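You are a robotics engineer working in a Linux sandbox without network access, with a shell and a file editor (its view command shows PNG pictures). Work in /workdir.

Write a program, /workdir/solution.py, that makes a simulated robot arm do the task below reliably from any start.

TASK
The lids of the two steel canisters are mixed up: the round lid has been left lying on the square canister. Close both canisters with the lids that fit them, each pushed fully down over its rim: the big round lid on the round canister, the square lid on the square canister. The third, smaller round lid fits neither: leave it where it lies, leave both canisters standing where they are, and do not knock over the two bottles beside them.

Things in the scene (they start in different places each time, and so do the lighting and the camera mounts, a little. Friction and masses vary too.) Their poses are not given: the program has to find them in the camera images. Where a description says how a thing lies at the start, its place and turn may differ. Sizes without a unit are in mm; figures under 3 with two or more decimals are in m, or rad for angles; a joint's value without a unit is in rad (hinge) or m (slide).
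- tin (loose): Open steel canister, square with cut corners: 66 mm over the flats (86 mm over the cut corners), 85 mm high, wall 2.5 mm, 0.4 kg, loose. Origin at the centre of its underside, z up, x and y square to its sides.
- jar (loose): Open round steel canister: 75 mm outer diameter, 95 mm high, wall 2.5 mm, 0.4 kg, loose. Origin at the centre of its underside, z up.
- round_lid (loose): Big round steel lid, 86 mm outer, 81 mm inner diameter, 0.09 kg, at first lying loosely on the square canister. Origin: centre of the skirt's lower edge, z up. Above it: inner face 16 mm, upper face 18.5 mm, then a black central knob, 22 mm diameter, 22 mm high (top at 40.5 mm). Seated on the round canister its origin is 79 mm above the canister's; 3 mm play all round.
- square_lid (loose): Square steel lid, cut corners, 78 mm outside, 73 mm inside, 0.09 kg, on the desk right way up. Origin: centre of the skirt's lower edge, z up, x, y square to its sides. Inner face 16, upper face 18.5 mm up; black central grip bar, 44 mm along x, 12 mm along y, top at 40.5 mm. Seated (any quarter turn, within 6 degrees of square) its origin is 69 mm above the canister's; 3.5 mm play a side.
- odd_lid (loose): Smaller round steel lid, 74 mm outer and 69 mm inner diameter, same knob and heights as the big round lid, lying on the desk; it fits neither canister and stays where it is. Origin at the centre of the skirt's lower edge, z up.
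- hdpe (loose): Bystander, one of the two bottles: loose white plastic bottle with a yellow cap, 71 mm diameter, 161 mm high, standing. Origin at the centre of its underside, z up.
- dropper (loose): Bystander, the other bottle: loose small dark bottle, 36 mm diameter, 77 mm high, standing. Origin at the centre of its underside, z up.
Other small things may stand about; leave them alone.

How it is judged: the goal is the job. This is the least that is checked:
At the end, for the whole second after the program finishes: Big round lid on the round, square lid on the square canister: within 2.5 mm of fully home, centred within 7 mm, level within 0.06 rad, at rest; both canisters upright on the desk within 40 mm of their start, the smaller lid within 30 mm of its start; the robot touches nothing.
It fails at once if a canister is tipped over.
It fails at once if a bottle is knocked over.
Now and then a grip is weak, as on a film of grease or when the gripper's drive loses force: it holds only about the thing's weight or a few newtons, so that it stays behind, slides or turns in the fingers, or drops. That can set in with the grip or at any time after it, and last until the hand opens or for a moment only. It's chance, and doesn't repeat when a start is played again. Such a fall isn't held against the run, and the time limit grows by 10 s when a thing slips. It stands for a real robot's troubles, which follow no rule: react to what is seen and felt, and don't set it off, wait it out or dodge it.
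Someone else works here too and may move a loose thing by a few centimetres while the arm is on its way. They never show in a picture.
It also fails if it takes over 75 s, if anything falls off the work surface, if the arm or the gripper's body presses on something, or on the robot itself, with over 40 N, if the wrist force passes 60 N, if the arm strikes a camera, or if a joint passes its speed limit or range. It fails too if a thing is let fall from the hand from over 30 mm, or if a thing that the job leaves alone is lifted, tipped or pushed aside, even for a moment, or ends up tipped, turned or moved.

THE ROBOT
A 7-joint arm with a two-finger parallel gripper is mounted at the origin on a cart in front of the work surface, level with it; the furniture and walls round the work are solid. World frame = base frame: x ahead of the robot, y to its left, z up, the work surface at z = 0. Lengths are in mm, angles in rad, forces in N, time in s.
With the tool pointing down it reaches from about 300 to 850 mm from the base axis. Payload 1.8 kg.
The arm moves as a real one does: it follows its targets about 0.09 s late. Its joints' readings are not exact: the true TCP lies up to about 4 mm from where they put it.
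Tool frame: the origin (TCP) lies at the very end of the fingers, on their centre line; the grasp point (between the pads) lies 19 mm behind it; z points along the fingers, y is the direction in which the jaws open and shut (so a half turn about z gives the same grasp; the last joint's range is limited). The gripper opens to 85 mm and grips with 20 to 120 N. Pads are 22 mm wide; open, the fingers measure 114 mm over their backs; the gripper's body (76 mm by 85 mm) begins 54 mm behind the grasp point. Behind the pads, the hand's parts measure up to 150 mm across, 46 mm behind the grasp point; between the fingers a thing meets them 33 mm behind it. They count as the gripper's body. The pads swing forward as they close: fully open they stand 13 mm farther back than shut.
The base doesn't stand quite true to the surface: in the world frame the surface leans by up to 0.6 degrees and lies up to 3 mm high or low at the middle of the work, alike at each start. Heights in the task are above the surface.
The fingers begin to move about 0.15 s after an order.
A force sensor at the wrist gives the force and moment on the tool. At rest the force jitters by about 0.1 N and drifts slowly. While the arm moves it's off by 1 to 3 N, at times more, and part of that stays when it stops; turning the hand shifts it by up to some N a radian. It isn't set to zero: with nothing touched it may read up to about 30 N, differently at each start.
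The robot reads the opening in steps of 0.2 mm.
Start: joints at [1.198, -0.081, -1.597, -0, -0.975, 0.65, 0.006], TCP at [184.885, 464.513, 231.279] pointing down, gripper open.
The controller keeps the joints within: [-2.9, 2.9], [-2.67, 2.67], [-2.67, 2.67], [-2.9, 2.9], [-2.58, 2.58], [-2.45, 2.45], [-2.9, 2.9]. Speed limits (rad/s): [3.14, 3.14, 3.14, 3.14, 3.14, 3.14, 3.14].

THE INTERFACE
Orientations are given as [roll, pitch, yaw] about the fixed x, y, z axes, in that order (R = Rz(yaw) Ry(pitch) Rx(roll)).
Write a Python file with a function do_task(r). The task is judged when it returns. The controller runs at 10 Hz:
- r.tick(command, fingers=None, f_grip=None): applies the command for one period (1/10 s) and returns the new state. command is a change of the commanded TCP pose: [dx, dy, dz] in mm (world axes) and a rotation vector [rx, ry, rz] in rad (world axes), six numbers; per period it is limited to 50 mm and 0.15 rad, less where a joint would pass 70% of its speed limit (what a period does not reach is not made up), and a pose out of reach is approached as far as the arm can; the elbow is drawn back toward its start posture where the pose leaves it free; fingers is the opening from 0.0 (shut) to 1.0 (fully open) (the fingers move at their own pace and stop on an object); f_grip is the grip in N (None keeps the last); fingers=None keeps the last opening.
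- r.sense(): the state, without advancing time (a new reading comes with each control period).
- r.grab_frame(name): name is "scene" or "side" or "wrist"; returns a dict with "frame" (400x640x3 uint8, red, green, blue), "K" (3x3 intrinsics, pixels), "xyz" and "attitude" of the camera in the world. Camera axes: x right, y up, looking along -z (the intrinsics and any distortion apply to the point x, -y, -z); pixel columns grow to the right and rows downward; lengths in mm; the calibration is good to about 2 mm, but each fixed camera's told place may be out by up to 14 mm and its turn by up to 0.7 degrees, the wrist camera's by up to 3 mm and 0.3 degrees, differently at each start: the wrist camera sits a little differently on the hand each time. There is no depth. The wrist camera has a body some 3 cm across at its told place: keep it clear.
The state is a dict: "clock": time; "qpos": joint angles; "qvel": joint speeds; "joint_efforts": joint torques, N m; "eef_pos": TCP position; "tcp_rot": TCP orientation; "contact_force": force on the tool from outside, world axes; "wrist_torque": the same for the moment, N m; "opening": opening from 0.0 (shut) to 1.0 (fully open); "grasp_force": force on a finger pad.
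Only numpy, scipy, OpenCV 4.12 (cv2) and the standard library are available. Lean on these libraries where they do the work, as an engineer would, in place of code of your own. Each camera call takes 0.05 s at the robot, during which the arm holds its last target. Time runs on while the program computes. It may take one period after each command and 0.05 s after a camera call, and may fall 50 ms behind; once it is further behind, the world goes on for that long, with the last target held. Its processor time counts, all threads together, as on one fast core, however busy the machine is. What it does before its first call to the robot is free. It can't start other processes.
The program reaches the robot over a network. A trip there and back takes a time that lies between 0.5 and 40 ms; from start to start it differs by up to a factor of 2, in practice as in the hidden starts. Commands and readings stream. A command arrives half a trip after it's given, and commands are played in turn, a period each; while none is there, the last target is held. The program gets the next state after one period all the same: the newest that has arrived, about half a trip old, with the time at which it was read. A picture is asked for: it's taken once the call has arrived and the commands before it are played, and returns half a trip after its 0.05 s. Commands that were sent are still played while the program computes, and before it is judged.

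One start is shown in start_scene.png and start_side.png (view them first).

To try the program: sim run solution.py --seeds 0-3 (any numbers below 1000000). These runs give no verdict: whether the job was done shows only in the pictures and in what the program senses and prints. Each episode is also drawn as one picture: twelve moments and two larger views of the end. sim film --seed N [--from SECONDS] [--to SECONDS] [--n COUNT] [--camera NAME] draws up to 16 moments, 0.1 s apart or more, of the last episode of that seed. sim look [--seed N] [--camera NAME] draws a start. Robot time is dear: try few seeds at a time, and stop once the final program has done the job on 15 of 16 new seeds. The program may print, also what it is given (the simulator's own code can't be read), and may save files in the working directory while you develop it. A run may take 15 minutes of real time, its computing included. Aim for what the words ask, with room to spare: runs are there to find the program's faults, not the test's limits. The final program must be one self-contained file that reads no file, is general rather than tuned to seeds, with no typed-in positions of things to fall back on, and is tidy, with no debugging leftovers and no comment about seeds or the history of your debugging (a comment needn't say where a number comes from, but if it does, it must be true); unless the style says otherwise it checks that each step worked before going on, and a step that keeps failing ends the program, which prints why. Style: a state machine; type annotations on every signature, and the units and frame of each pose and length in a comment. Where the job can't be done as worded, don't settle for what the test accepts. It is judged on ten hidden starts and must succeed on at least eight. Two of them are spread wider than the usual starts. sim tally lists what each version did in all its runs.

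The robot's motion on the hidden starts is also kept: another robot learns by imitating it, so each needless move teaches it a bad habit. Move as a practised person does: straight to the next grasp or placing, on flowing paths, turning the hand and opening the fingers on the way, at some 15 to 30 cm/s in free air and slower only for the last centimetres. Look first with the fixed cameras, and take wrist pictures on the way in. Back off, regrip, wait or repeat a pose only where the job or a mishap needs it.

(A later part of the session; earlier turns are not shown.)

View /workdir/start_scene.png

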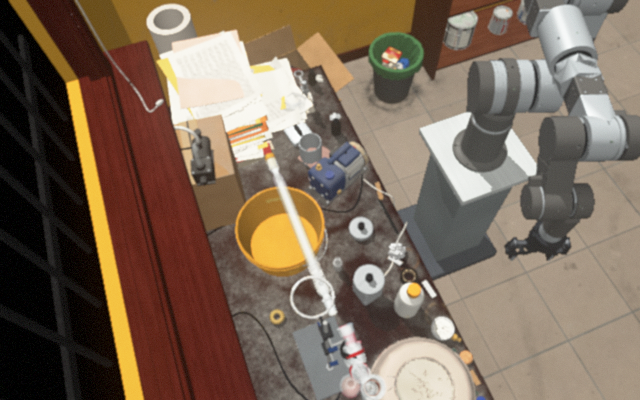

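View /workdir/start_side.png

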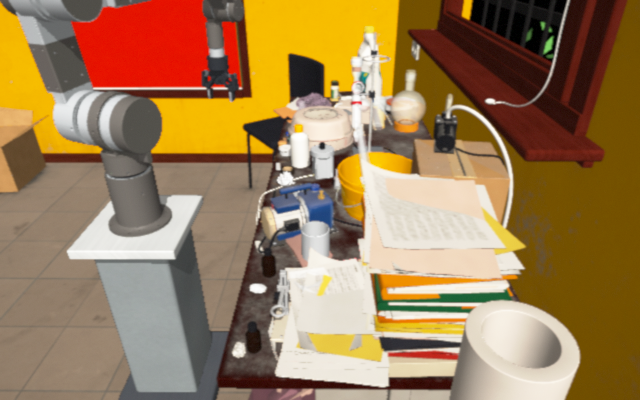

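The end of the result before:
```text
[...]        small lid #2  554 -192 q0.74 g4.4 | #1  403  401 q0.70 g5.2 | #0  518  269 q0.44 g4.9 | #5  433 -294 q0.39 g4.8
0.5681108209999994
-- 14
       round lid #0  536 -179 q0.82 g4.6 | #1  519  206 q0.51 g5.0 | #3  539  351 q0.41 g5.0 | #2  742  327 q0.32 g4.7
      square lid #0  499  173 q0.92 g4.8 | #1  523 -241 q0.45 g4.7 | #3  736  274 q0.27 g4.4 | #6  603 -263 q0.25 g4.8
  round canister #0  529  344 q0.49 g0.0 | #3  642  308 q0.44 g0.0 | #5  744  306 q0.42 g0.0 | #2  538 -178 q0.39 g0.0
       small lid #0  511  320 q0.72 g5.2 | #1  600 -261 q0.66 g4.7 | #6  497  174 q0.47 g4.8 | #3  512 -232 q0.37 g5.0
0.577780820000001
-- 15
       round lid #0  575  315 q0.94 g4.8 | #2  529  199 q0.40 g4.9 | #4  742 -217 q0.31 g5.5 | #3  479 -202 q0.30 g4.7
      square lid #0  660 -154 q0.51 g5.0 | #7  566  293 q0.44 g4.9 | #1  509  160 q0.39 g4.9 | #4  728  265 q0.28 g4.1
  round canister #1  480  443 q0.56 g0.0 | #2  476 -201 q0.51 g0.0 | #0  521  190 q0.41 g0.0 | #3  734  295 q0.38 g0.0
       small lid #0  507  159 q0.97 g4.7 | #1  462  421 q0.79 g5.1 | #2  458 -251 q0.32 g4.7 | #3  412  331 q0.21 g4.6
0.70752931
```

```bash
cd /workdir; python3 -m cProfile -s tottime t1.py | grep -A22 'Ordered by'; OMP_NUM_THREADS=1 OPENBLAS_NUM_THREADS=1 python3 t1.py | tail -1; cat > cpu.py <<'E'
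import os,time,numpy as np
def do_task(r):
    print({k:v for k,v in os.environ.items() if 'THREAD' in k})
    s=r.tick([0]*6); t=time.process_time(); x=0
    for i in range(100000): x+=np.sqrt(np.ones(100)).sum()
    t=time.process_time()-t; r.tick([0]*6); s2=r.tick([0]*6); print(t,s2['clock']-s['clock'])
E
sim run cpu.py --seeds 0
```

```text
   Ordered by: internal time

   ncalls  tottime  percall  cumtime  percall filename:lineno(function)
      352    7.089    0.020    7.089    0.020 {filter2D}
    14080    0.389    0.000    0.389    0.000 {method 'reduce' of 'numpy.ufunc' objects}
      512    0.227    0.000    2.282    0.004 v.py:351(fit)
       64    0.190    0.003    8.214    0.128 v.py:403(candidates)
     2688    0.188    0.000    0.487    0.000 v.py:160(wall)
     1536    0.186    0.000    1.340    0.001 v.py:322(trace)
     1536    0.174    0.000    0.268    0.000 v.py:339(edge_response)
     2048    0.148    0.000    0.148    0.000 {Rodrigues}
      128    0.143    0.001    0.143    0.001 {warpPerspective}
     5760    0.139    0.000    0.289    0.000 v.py:154(ring)
       80    0.138    0.002    0.138    0.002 {merge}
      128    0.110    0.001    0.110    0.001 {built-in method scipy.ndimage._nd_image.min_or_max_filter1d}
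     4934    0.109    0.000    0.144    0.000 _index_tricks_impl.py:344(__getitem__)
     5760    0.093    0.000    0.106    0.000 shape_base.py:380(stack)
     3776    0.080    0.000    0.080    0.000 {remap}
      160    0.068    0.000    0.068    0.000 {Scharr}
     5312    0.068    0.000    0.104    0.000 v.py:259(project)
    29458    0.061    0.000    0.061    0.000 {built-in method numpy.array}
      528    0.059    0.000    0.059    0.000 {built-in method marshal.loads}
     7552    0.056    0.000    0.056    0.000 v.py:48(transform)
0.5758180939999988
seed 0: ran (1.89 s, 0.28 s of it while the program computed)
  peaks (forces smoothed over 0.04 s; joint_speed as a share of its limit): {'wrist_N': 0.88, 'joint_speed': 0.01}
  printed:
    {'OPENBLAS_NUM_THREADS': '1', 'OPENCV_FOR_THREADS_NUM': '1', 'OMP_NUM_THREADS': '1'}
    0.63992303 0.47500000000000003
seed 0 drawn, picture: /workdir/pics/film_19_0.png
1 run
```

```bash
cd /workdir; python3 - <<'E'
s=open('src/b_vision.py').read()
a=s.index("def outline_kernels");b=s.index("def grip_brightness")
s=s[:a]+'''def outline_kernel(shape: Shape, yaw: float, cell: float, half: int) -> Array:
    """Template of the doubled edge directions of the shape's top, as a plan view shows them."""
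    kernel = np.zeros((2 * half + 1, 2 * half + 1, 2), np.float32)
    turn = np.array([[np.cos(yaw), np.sin(yaw)], [-np.sin(yaw), np.cos(yaw)]])
    for outline in filter(None, (shape.outline, shape.mouth)):
        rows, columns = (np.round(outline.points @ turn / cell).astype(int) + half).T
        nx, ny = (outline.normals @ turn).T
        np.add.at(kernel, (rows, columns), np.c_[ny ** 2 - nx ** 2, 2 * nx * ny])
    return kernel


def candidates(view: View, shape: Shape, area: Array, z: float, count: int) -> list[Pose]:
    """The likeliest level poses of the shape, its origin at height z (mm) within `area`."""
    cell = 2.5      # mm
    half = int(shape.radius / cell) + 2
    padded = area + np.array([[-1.0], [1.0]]) * half * cell
    tones, clear = view.plan_view(view.tones, padded, z + shape.top, cell)
    slopes = slopes_of(tones)
    along, down = slopes[..., :2], slopes[..., 2:]
    norm = clear / (np.einsum("...i,...i", slopes, slopes) + (2 * FAINT_EDGE) ** 2)
    doubled = cv2.merge([np.einsum("...i,...i", along + down, along - down) * norm,
                         np.einsum("...i,...i", along, down) * 2 * norm])
    doubled = cv2.GaussianBlur(doubled, (3, 3), 0.8)
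    yaws = np.arange(8) * np.pi / 16 if shape.period else np.zeros(1)
    scores = np.array([cv2.matchTemplate(doubled, outline_kernel(shape, yaw, cell, half), cv2.TM_CCORR)
                       for yaw in yaws])
    poses = []
    for row, column in peaks(scores.max(0), area, cell, count):
        yaw = yaws[scores[:, row, column].argmax()]
        turns = [make_pose([*(area[0] + cell * np.array([row, column])), z], (0, 0, yaw + quarter))
                 for quarter in np.arange(0, max(shape.period, 0.1), np.pi / 2)]
        poses.append(min(turns, key=lambda pose: grip_brightness(view, shape, pose)))
    return poses


def peaks(score: Array, area: Array, cell: float, count: int) -> Array:
    """Rows and columns of the best local maxima of a plan view that are on the free desk."""
    cells = np.argwhere(score == maximum_filter(score, 7))
    cells = cells[np.argsort(-score[tuple(cells.T)])]
    places = np.c_[area[0] + cell * cells, np.full(len(cells), 10.0)]
    return cells[distance_to(FIXTURES, places) > -10][:count]


'''+s[b:]
s+='''def find_bottles(view: View) -> list[Array]:
    """The white bottle, by its yellow cap, and the dark one, as blocks (mm, world)."""
    red, green, blue = cv2.split(cv2.LUT(view.rgb, np.log(np.arange(256, dtype=np.float32) + 12)))
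    yellow = ((green - blue > 0.6) & (red - green < 0.6) & (red > 4.6)).astype(np.float32)
    found = []
    cell = 2.5      # mm
    for image, z, width, (radius, height) in ((yellow, 155.0, 34.0, (36.0, 161.0)),
                                              (-np.maximum(red, blue), 35.0, 36.0, (18.0, 77.0))):
        plan = view.plan_view(image, WORK_AREA, z, cell)[0]
        size = round(0.85 * width / cell)
        score = cv2.blur(plan, (size, size)) - cv2.blur(plan, (2 * size, 2 * size)) * 0.6
        found.append([(*(WORK_AREA[0] + cell * c).round(),round(float(score[tuple(c)]),2)) for c in peaks(score, WORK_AREA, cell, 3)])
    return found
'''
open('src/b_vision.py','w').write(s)
E
cat src/a_*.py src/b_*.py > v.py; python3 t1.py | tail -1; sed -i 's/range(4,16)//' probe.py; sim run probe.py --seeds 16-39 >/dev/null
python3 -c "
from common import *
import v as m
for i,d in enumerate(load()):
  print(i,*[np.array(x).tolist() for x in m.find_bottles(m.View(d['scene']))])
"
```

```text
0.48887888099999977
0 [[480.0, 442.0, 0.76], [745.0, 235.0, 0.57], [732.0, 220.0, 0.57]] [[422.0, -330.0, -1.08], [415.0, -355.0, -1.1], [482.0, 498.0, -1.41]]
1 [[520.0, 395.0, 0.75], [642.0, 175.0, 0.64], [708.0, 215.0, 0.57]] [[538.0, -210.0, -1.52], [702.0, 262.0, -1.64], [612.0, 492.0, -1.68]]
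2 [[530.0, 360.0, 0.75], [740.0, 225.0, 0.58], [730.0, 212.0, 0.56]] [[635.0, -295.0, -1.05], [725.0, 258.0, -1.5], [490.0, -358.0, -1.52]]
3 [[515.0, 438.0, 0.75], [655.0, 198.0, 0.64], [730.0, 248.0, 0.58]] [[438.0, -438.0, -1.03], [438.0, -440.0, -1.03], [420.0, -175.0, -1.11]]
4 [[460.0, 415.0, 0.74], [748.0, 220.0, 0.56], [785.0, 212.0, 0.5]] [[595.0, -250.0, -0.84], [448.0, -362.0, -1.46], [598.0, 380.0, -1.53]]
5 [[472.0, 440.0, 0.75], [738.0, 215.0, 0.58], [758.0, 230.0, 0.56]] [[490.0, -218.0, -1.45], [438.0, 372.0, -1.62], [638.0, 498.0, -1.65]]
6 [[518.0, 350.0, 0.74], [645.0, 185.0, 0.63], [710.0, 222.0, 0.59]] [[472.0, -195.0, -1.4], [525.0, 2.0, -1.56], [482.0, -18.0, -1.58]]
7 [[420.0, 410.0, 0.76], [745.0, 220.0, 0.53], [788.0, 210.0, 0.51]] [[432.0, -278.0, -1.44], [428.0, -302.0, -1.45], [618.0, 382.0, -1.58]]
8 [[510.0, 422.0, 0.75], [658.0, 188.0, 0.63], [725.0, 225.0, 0.57]] [[458.0, -305.0, -1.61], [525.0, 475.0, -1.62], [630.0, 498.0, -1.64]]
9 [[468.0, 388.0, 0.76], [725.0, 220.0, 0.59], [788.0, 205.0, 0.48]] [[405.0, -358.0, -1.26], [385.0, -360.0, -1.33], [388.0, -360.0, -1.33]]
10 [[460.0, 430.0, 0.75], [655.0, 190.0, 0.63], [732.0, 242.0, 0.57]] [[490.0, -292.0, -1.12], [432.0, -440.0, -1.46], [432.0, -438.0, -1.46]]
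11 [[488.0, 410.0, 0.76], [762.0, 218.0, 0.54], [705.0, -155.0, 0.28]] [[488.0, -272.0, -1.48], [388.0, 300.0, -1.59], [385.0, 300.0, -1.59]]
12 [[482.0, 410.0, 0.74], [728.0, 210.0, 0.57], [740.0, 222.0, 0.57]] [[432.0, -390.0, -1.26], [428.0, -412.0, -1.29], [725.0, 252.0, -1.52]]
13 [[432.0, 428.0, 0.76], [730.0, 228.0, 0.57], [720.0, 212.0, 0.56]] [[518.0, -292.0, -1.2], [500.0, -335.0, -1.47], [385.0, 458.0, -1.47]]
14 [[532.0, 352.0, 0.74], [662.0, 192.0, 0.63], [728.0, 230.0, 0.6]] [[465.0, -218.0, -1.57], [385.0, 475.0, -1.59], [388.0, 475.0, -1.59]]
15 [[482.0, 445.0, 0.75], [652.0, 182.0, 0.63], [728.0, 235.0, 0.58]] [[582.0, -212.0, -0.85], [428.0, -440.0, -1.44], [428.0, -438.0, -1.44]]
16 [[552.0, 425.0, 0.76], [748.0, 232.0, 0.57], [732.0, 218.0, 0.57]] [[592.0, -285.0, -0.79], [730.0, 265.0, -1.49], [632.0, 498.0, -1.54]]
17 [[538.0, 412.0, 0.75], [662.0, 192.0, 0.62], [740.0, 245.0, 0.57]] [[475.0, -218.0, -0.89], [440.0, -438.0, -0.92], [440.0, -440.0, -0.92]]
18 [[460.0, 430.0, 0.75], [648.0, 180.0, 0.63], [712.0, 218.0, 0.57]] [[522.0, -290.0, -1.42], [428.0, -288.0, -1.45], [708.0, 265.0, -1.46]]
19 [[535.0, 445.0, 0.73], [728.0, 222.0, 0.58], [752.0, 235.0, 0.56]] [[465.0, -205.0, -1.46], [655.0, 352.0, -1.56], [650.0, -148.0, -1.63]]
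20 [[555.0, 375.0, 0.75], [738.0, 220.0, 0.57], [788.0, 208.0, 0.5]] [[618.0, -250.0, -1.04], [578.0, 470.0, -1.34], [595.0, 348.0, -1.35]]
21 [[490.0, 432.0, 0.76], [728.0, 212.0, 0.57], [742.0, 225.0, 0.57]] [[592.0, -222.0, -0.86], [482.0, 495.0, -1.39], [535.0, 95.0, -1.49]]
22 [[490.0, 408.0, 0.76], [652.0, 182.0, 0.63], [728.0, 232.0, 0.58]] [[385.0, 468.0, -1.46], [388.0, 468.0, -1.46], [408.0, -312.0, -1.5]]
23 [[465.0, 440.0, 0.74], [640.0, 182.0, 0.65], [705.0, 222.0, 0.61]] [[630.0, 365.0, -1.64], [410.0, -390.0, -1.64], [585.0, -172.0, -1.65]]
24 [[452.0, 420.0, 0.75], [738.0, 232.0, 0.57], [725.0, 218.0, 0.57]] [[418.0, -198.0, -0.85], [535.0, 450.0, -1.49], [525.0, -298.0, -1.5]]
25 [[472.0, 432.0, 0.76], [642.0, 172.0, 0.63], [720.0, 225.0, 0.58]] [[428.0, -322.0, -1.12], [490.0, 95.0, -1.36], [485.0, -228.0, -1.45]]
26 [[540.0, 315.0, 0.74], [668.0, 190.0, 0.63], [742.0, 242.0, 0.58]] [[432.0, -268.0, -1.05], [442.0, -440.0, -1.34], [442.0, -438.0, -1.34]]
27 [[532.0, 442.0, 0.75], [660.0, 198.0, 0.62], [735.0, 248.0, 0.58]] [[630.0, -265.0, -0.75], [445.0, -438.0, -1.25], [445.0, -440.0, -1.25]]
28 [[452.0, 452.0, 0.75], [645.0, 192.0, 0.64], [712.0, 232.0, 0.59]] [[412.0, 388.0, -1.59], [405.0, -262.0, -1.61], [388.0, -295.0, -1.62]]
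29 [[448.0, 402.0, 0.75], [752.0, 215.0, 0.57], [702.0, -158.0, 0.35]] [[588.0, -300.0, -0.82], [628.0, 385.0, -1.47], [732.0, 248.0, -1.48]]
30 [[465.0, 412.0, 0.76], [768.0, 210.0, 0.53], [788.0, 208.0, 0.51]] [[480.0, -312.0, -1.59], [475.0, -340.0, -1.59], [718.0, 255.0, -1.64]]
31 [[528.0, 392.0, 0.75], [738.0, 228.0, 0.58], [728.0, 215.0, 0.56]] [[435.0, -280.0, -0.98], [540.0, 452.0, -1.35], [530.0, 475.0, -1.36]]
32 [[420.0, 408.0, 0.75], [725.0, 218.0, 0.57], [762.0, 210.0, 0.53]] [[455.0, -300.0, -0.86], [518.0, -312.0, -1.47], [708.0, 252.0, -1.53]]
33 [[485.0, 395.0, 0.73], [712.0, 208.0, 0.6], [760.0, 212.0, 0.54]] [[415.0, 365.0, -1.54], [460.0, -315.0, -1.56], [510.0, 472.0, -1.63]]
34 [[548.0, 362.0, 0.76], [652.0, -12.0, 0.63], [730.0, 210.0, 0.58]] [[508.0, -318.0, -1.07], [492.0, -348.0, -1.2], [588.0, 332.0, -1.31]]
35 [[475.0, 432.0, 0.75], [772.0, 215.0, 0.53], [785.0, 215.0, 0.52]] [[500.0, -342.0, -1.59], [492.0, 112.0, -1.62], [510.0, 385.0, -1.66]]
36 [[515.0, 318.0, 0.76], [652.0, 190.0, 0.63], [718.0, 228.0, 0.57]] [[398.0, -340.0, -1.2], [385.0, -342.0, -1.2], [542.0, 448.0, -1.46]]
37 [[472.0, 410.0, 0.76], [728.0, 210.0, 0.61], [762.0, 212.0, 0.53]] [[615.0, -295.0, -1.58], [722.0, 260.0, -1.64], [492.0, 92.0, -1.68]]
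38 [[420.0, 398.0, 0.74], [645.0, -2.0, 0.64], [725.0, 212.0, 0.57]] [[502.0, -232.0, -0.93], [590.0, 358.0, -1.5], [615.0, 472.0, -1.55]]
39 [[505.0, 425.0, 0.74], [780.0, 212.0, 0.51], [700.0, -155.0, 0.22]] [[435.0, 385.0, -1.5], [592.0, -218.0, -1.53], [388.0, 362.0, -1.55]]
```

```bash
cd /workdir; python3 - <<'E'
s=open('src/b_vision.py').read()
a=s.index("    scores = np.array([cv2.matchT");b=s.index("    poses = []")
s=s[:a]+'''    kernels = np.array([outline_kernel(shape, yaw, cell, half) for yaw in yaws])
    scores = fftconvolve(doubled[None], kernels, mode="valid", axes=(1, 2)).real
'''+s[b:]
a=s.index("    doubled = cv2.merge");b=s.index("    yaws = np.arange(8)")
s=s[:a]+'''    doubled = cv2.merge([np.einsum("...i,...i", along + down, along - down) * norm,
                         np.einsum("...i,...i", along, down) * 2 * norm])
    doubled = cv2.GaussianBlur(doubled, (3, 3), 0.8).view(np.complex64)[..., 0]
'''+s[b:]
s=s.replace("2 * half + 1, 2), np.float32)","2 * half + 1), np.complex64)").replace("np.c_[ny ** 2 - nx ** 2, 2 * nx * ny])","(ny - 1j * nx) ** 2)")
s=s.replace('''Template of the doubled edge directions of the shape's top, as a plan view shows them.''','''Matched filter for the doubled edge directions (complex) of the shape's top in a plan view.''')
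open('src/b_vision.py','w').write(s)
s=open('src/a_geometry.py').read()
s=s.replace("from scipy.spatial","from scipy.signal import fftconvolve\nfrom scipy.spatial")
open('src/a_geometry.py','w').write(s)
E
cat src/a_*.py src/b_*.py > v.py; export OPENBLAS_NUM_THREADS=1; sed -i 's/D=load()/D=load()[:10]/' t1.py; python3 t1.py | tail -6;python3 -m cProfile -s tottime t1.py | grep -A12 'Ordered by'
```

```text
-- 9
       round lid #0  567  332 q0.90 g4.3 | #3  611 -141 q0.59 g4.8 | #2  484  127 q0.52 g4.6 | #1  450 -255 q0.32 g5.3
      square lid #0  599 -198 q0.81 g4.6 | #4  471   84 q0.44 g4.6 | #6  465  192 q0.43 g4.7 | #2  428 -320 q0.30 g5.3
  round canister #1  463  387 q0.56 g0.0 | #2  450 -267 q0.52 g0.0 | #3  731  280 q0.43 g0.0 | #7  573  330 q0.41 g0.0
       small lid #0  472   83 q0.96 g4.3 | #1  445  363 q0.69 g5.1 | #2  400  490 q0.40 g5.6 | #4  456 -254 q0.35 g5.3
0.4108147560000006
   Ordered by: internal time

   ncalls  tottime  percall  cumtime  percall filename:lineno(function)
      120    0.565    0.005    0.565    0.005 {built-in method scipy.fft._pocketfft.pypocketfft.c2c}
      320    0.265    0.001    2.600    0.008 v.py:352(fit)
     1680    0.215    0.000    0.571    0.000 v.py:161(wall)
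      960    0.213    0.000    1.528    0.002 v.py:323(trace)
      960    0.209    0.000    0.322    0.000 v.py:340(edge_response)
       40    0.192    0.005    1.625    0.041 v.py:402(candidates)
      658    0.183    0.000    0.183    0.000 {built-in method marshal.loads}
     3600    0.163    0.000    0.334    0.000 v.py:155(ring)
     1280    0.141    0.000    0.141    0.000 {Rodrigues}
       80    0.140    0.002    0.140    0.002 {warpPerspective}
```

```bash
cd /workdir; python3 - <<'E'
s=open('src/b_vision.py').read()
s=s[:s.index("def find_bottles")]
s=s.replace('''        log_rgb = cv2.LUT(self.rgb, np.log(np.arange(256, dtype=np.float32) + 12))
''','').replace("self.rgb = np.ascontiguousarray(shot[\"frame\"])","self.log_rgb = cv2.LUT(np.ascontiguousarray(shot[\"frame\"]), LOG_LEVELS)").replace("cv2.transform(log_rgb","cv2.transform(self.log_rgb").replace("self.rgb.shape","self.log_rgb.shape")
s=s.replace("MIN_EDGE_POINTS = 25","LOG_LEVELS = np.log(np.arange(256, dtype=np.float32) + 12)\nMIN_EDGE_POINTS = 25")
s=s.replace("peaks(scores.max(0), area, cell, count)","peaks(scores.max(0), area, z + 10, -10.0)[:count]")
s=s.replace('''def peaks(score: Array, area: Array, cell: float, count: int) -> Array:
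    """Rows and columns of the best local maxima of a plan view that are on the free desk."""''','''def peaks(score: Array, area: Array, z: float, room: float) -> Array:
    """Cells of a plan view's maxima, best first, that at height z are `room` from fixtures (mm)."""''')
s=s.replace("np.full(len(cells), 10.0)]","np.full(len(cells), z)]").replace("> -10][:count]","> room]")
s=s.replace("    cell = 2.5      # mm\n","").replace(", z: float, cell: float)",", z: float)").replace("yaw: float, cell: float, half","yaw: float, half").replace("yaw, cell, half","yaw, half").replace("shape.top, cell)","shape.top)")
import re
s=re.sub(r"\bcell\b","CELL",s)
s=s.replace("FAINT_EDGE = 0.012","CELL = 2.5              # grid of the plan views (mm)\nFAINT_EDGE = 0.012")
s+='''def around(xy: Array, reach: float) -> Array:
    """The square area within `reach` of a point (mm, world)."""
    return np.array([xy - reach, xy + reach])


def find_blob(view: View, image: Array, area: Array, z: float, width: float,
              surround: float) -> tuple[Array, float]:
    """Place (mm, world) and score of the highest spot of this width at height z in an image."""
    plan, clear = view.plan_view(image, area, z)
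    size = 2 * int(0.42 * width / CELL) + 1
    score = cv2.blur(plan, (size, size)) - surround * cv2.blur(plan, (2 * size + 1, 2 * size + 1))
    score[cv2.erode(clear, np.ones((size, size), np.uint8)) == 0] = -np.inf
    cells = peaks(score, area, 10.0, 15.0)
    if not len(cells):
        return area.mean(0), -np.inf
    return area[0] + CELL * cells[0], float(score[tuple(cells[0])])


def find_white_bottle(view: View, area: Array) -> Array | None:
    """Where the bottle with the yellow cap stands (x, y; mm, world), if the picture shows it."""
    red, green, blue = cv2.split(view.log_rgb)
    yellow = ((green - blue > 0.6) & (red - green < 0.6) & (red > 4.4)).astype(np.float32)
    place, score = find_blob(view, yellow, area, WHITE_BOTTLE[1] - 6, 36.0, 1.0)
    return place if score > 0.45 else None


def find_dark_bottle(view: View) -> Array:
    """The darkest bottle-sized spot on the desk (x, y; mm, world)."""
    red, _, blue = cv2.split(view.log_rgb)
    return find_blob(view, -np.maximum(red, blue), WORK_AREA, DARK_BOTTLE[1] / 2, 36.0, 0.3)[0]


def cylinder_points(xy: Array, radius: float, low: float, high: float) -> Array:
    """Points (mm) on the two end circles of an upright cylinder."""
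    angles = np.linspace(0, 2 * np.pi, 24, endpoint=False)
    rim = xy + radius * np.c_[np.cos(angles), np.sin(angles)]
    return np.r_[np.c_[rim, np.full(24, low)], np.c_[rim, np.full(24, high)]]


def box_points(xs: Any, ys: Any, zs: Any) -> Array:
    """The corners (mm) of the box with these bounds."""
    return np.stack(np.meshgrid(xs, ys, zs), -1).reshape(-1, 3).astype(float)


def survey(scene: View, side: View) -> tuple[dict[Shape, Pose], Array | None, Array]:
    """Rough poses of the lids and the round canister, and the places of both bottles (world).

    Every shape gets several candidates; the best set in which no two share a spot is taken.
    """
    white = find_white_bottle(scene, WORK_AREA)
    heights = {ROUND_LID: TIN.top, SQUARE_LID: 0.0, ODD_LID: 0.0, JAR: 0.0}
    fits, scores, spots = [], [], []
    for shape, z in heights.items():
        found = [fit(scene, shape, pose, Estimate(pose, spread(10, 1, 0.005, 0.2)), (2.5, 1.5))
                 for pose in candidates(scene, shape, WORK_AREA, z, 7)]
        tops = np.array([transform(e.pose, np.array([0, 0, shape.top])) for e in found])
        score = np.array([e.quality for e in found])
        spot = scene.project(tops)
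        if white is not None:
            shoulder = scene.project(np.r_[white, 0.7 * WHITE_BOTTLE[1]])
            score -= np.linalg.norm(spot - shoulder, axis=1) < 14
        if shape is JAR:
            score += [0.5 * side_support(side, e.pose) for e in found]
        fits.append(found)
        scores.append(score)
        spots.append(spot)
    picks = np.indices([len(found) for found in fits]).reshape(len(fits), -1)
    total = sum(score[pick] for score, pick in zip(scores, picks))
    for i, j in zip(*np.triu_indices(len(fits), 1)):
        total -= np.linalg.norm(spots[i][picks[i]] - spots[j][picks[j]], axis=1) < 17
    poses = {shape: found[pick].pose
             for shape, found, pick in zip(heights, fits, picks[:, total.argmax()])}
    for shape, pose in poses.items():
        scene.hide(cylinder_points(pose[:2, 3], shape.radius - 8, 0, pose[2, 3] + shape.top), 0)
    return poses, white, find_dark_bottle(scene)


def side_support(side: View, pose: Pose) -> float:
    """How well the side camera, whose calibration differs a little, shows the jar near this pose."""
    edge = trace(side, JAR, pose)
    if len(edge.pixels) < MIN_EDGE_POINTS:
        return 0.0
    shifts = np.mgrid[-14:15, -14:15].reshape(2, -1).T
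    slopes = sample(side.slopes, edge.pixels[:, None] + shifts)
    nx, ny = edge.normals.T.astype(np.float32)[..., None]
    across = ((slopes[..., 0] * nx + slopes[..., 2] * ny) ** 2
              + (slopes[..., 1] * nx + slopes[..., 3] * ny) ** 2)
    total = np.einsum("...i,...i", slopes, slopes)
    return float(((2 * across - total) / (total + FAINT_EDGE ** 2)).mean(0).max())


'''
open('src/b_vision.py','w').write(s)
s=open('src/a_geometry.py').read()
s=s.replace('''grip=circle(22))


@dataclass
class Edges''','''grip=circle(22))
WHITE_BOTTLE = (35.5, 161.0)    # radius, height
DARK_BOTTLE = (18.0, 77.0)      # radius, height


@dataclass
class Edges''')
open('src/a_geometry.py','w').write(s)
E
cat src/a_*.py src/b_*.py > v.py; cat > t2.py <<'E'
from common import *
import v as m,time,sys
D=load();ims=[]
for i,d in list(enumerate(D))[int(sys.argv[1]):int(sys.argv[2])]:
    t=time.process_time();V=m.View(d['scene']);P,w,k=m.survey(V,m.View(d['side']));t=time.process_time()-t
    V=m.View(d['scene']);f=d['scene']
    im=ortho(f,20,370,780,-450,520,2.5)
    def mk(p,c,r):
        q=back(f,proj(f,p),20);cv2.circle(im,(int((520-q[1])/2.5),int((780-q[0])/2.5)),r,c,1,cv2.LINE_AA)
    for sh,c in ((m.ROUND_LID,(255,0,0)),(m.SQUARE_LID,(0,255,0)),(m.JAR,(0,255,255)),(m.ODD_LID,(0,0,255))): mk(P[sh][:3,3]+[0,0,sh.top],c,20)
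    if w is not None: mk([*w,155],(255,0,255),10)
    mk([*k,38],(255,255,0),10);cv2.putText(im,str(i),(5,15),0,.5,(0,0,0),2)
    ims.append(im)
print(t)
save('pics/s.png',np.vstack([np.hstack(ims[i:i+4]) for i in range(0,len(ims),4)]))
E
python3 t2.py 0 40
```

View /workdir/pics/s.png

```text
0.4465046259999994
```

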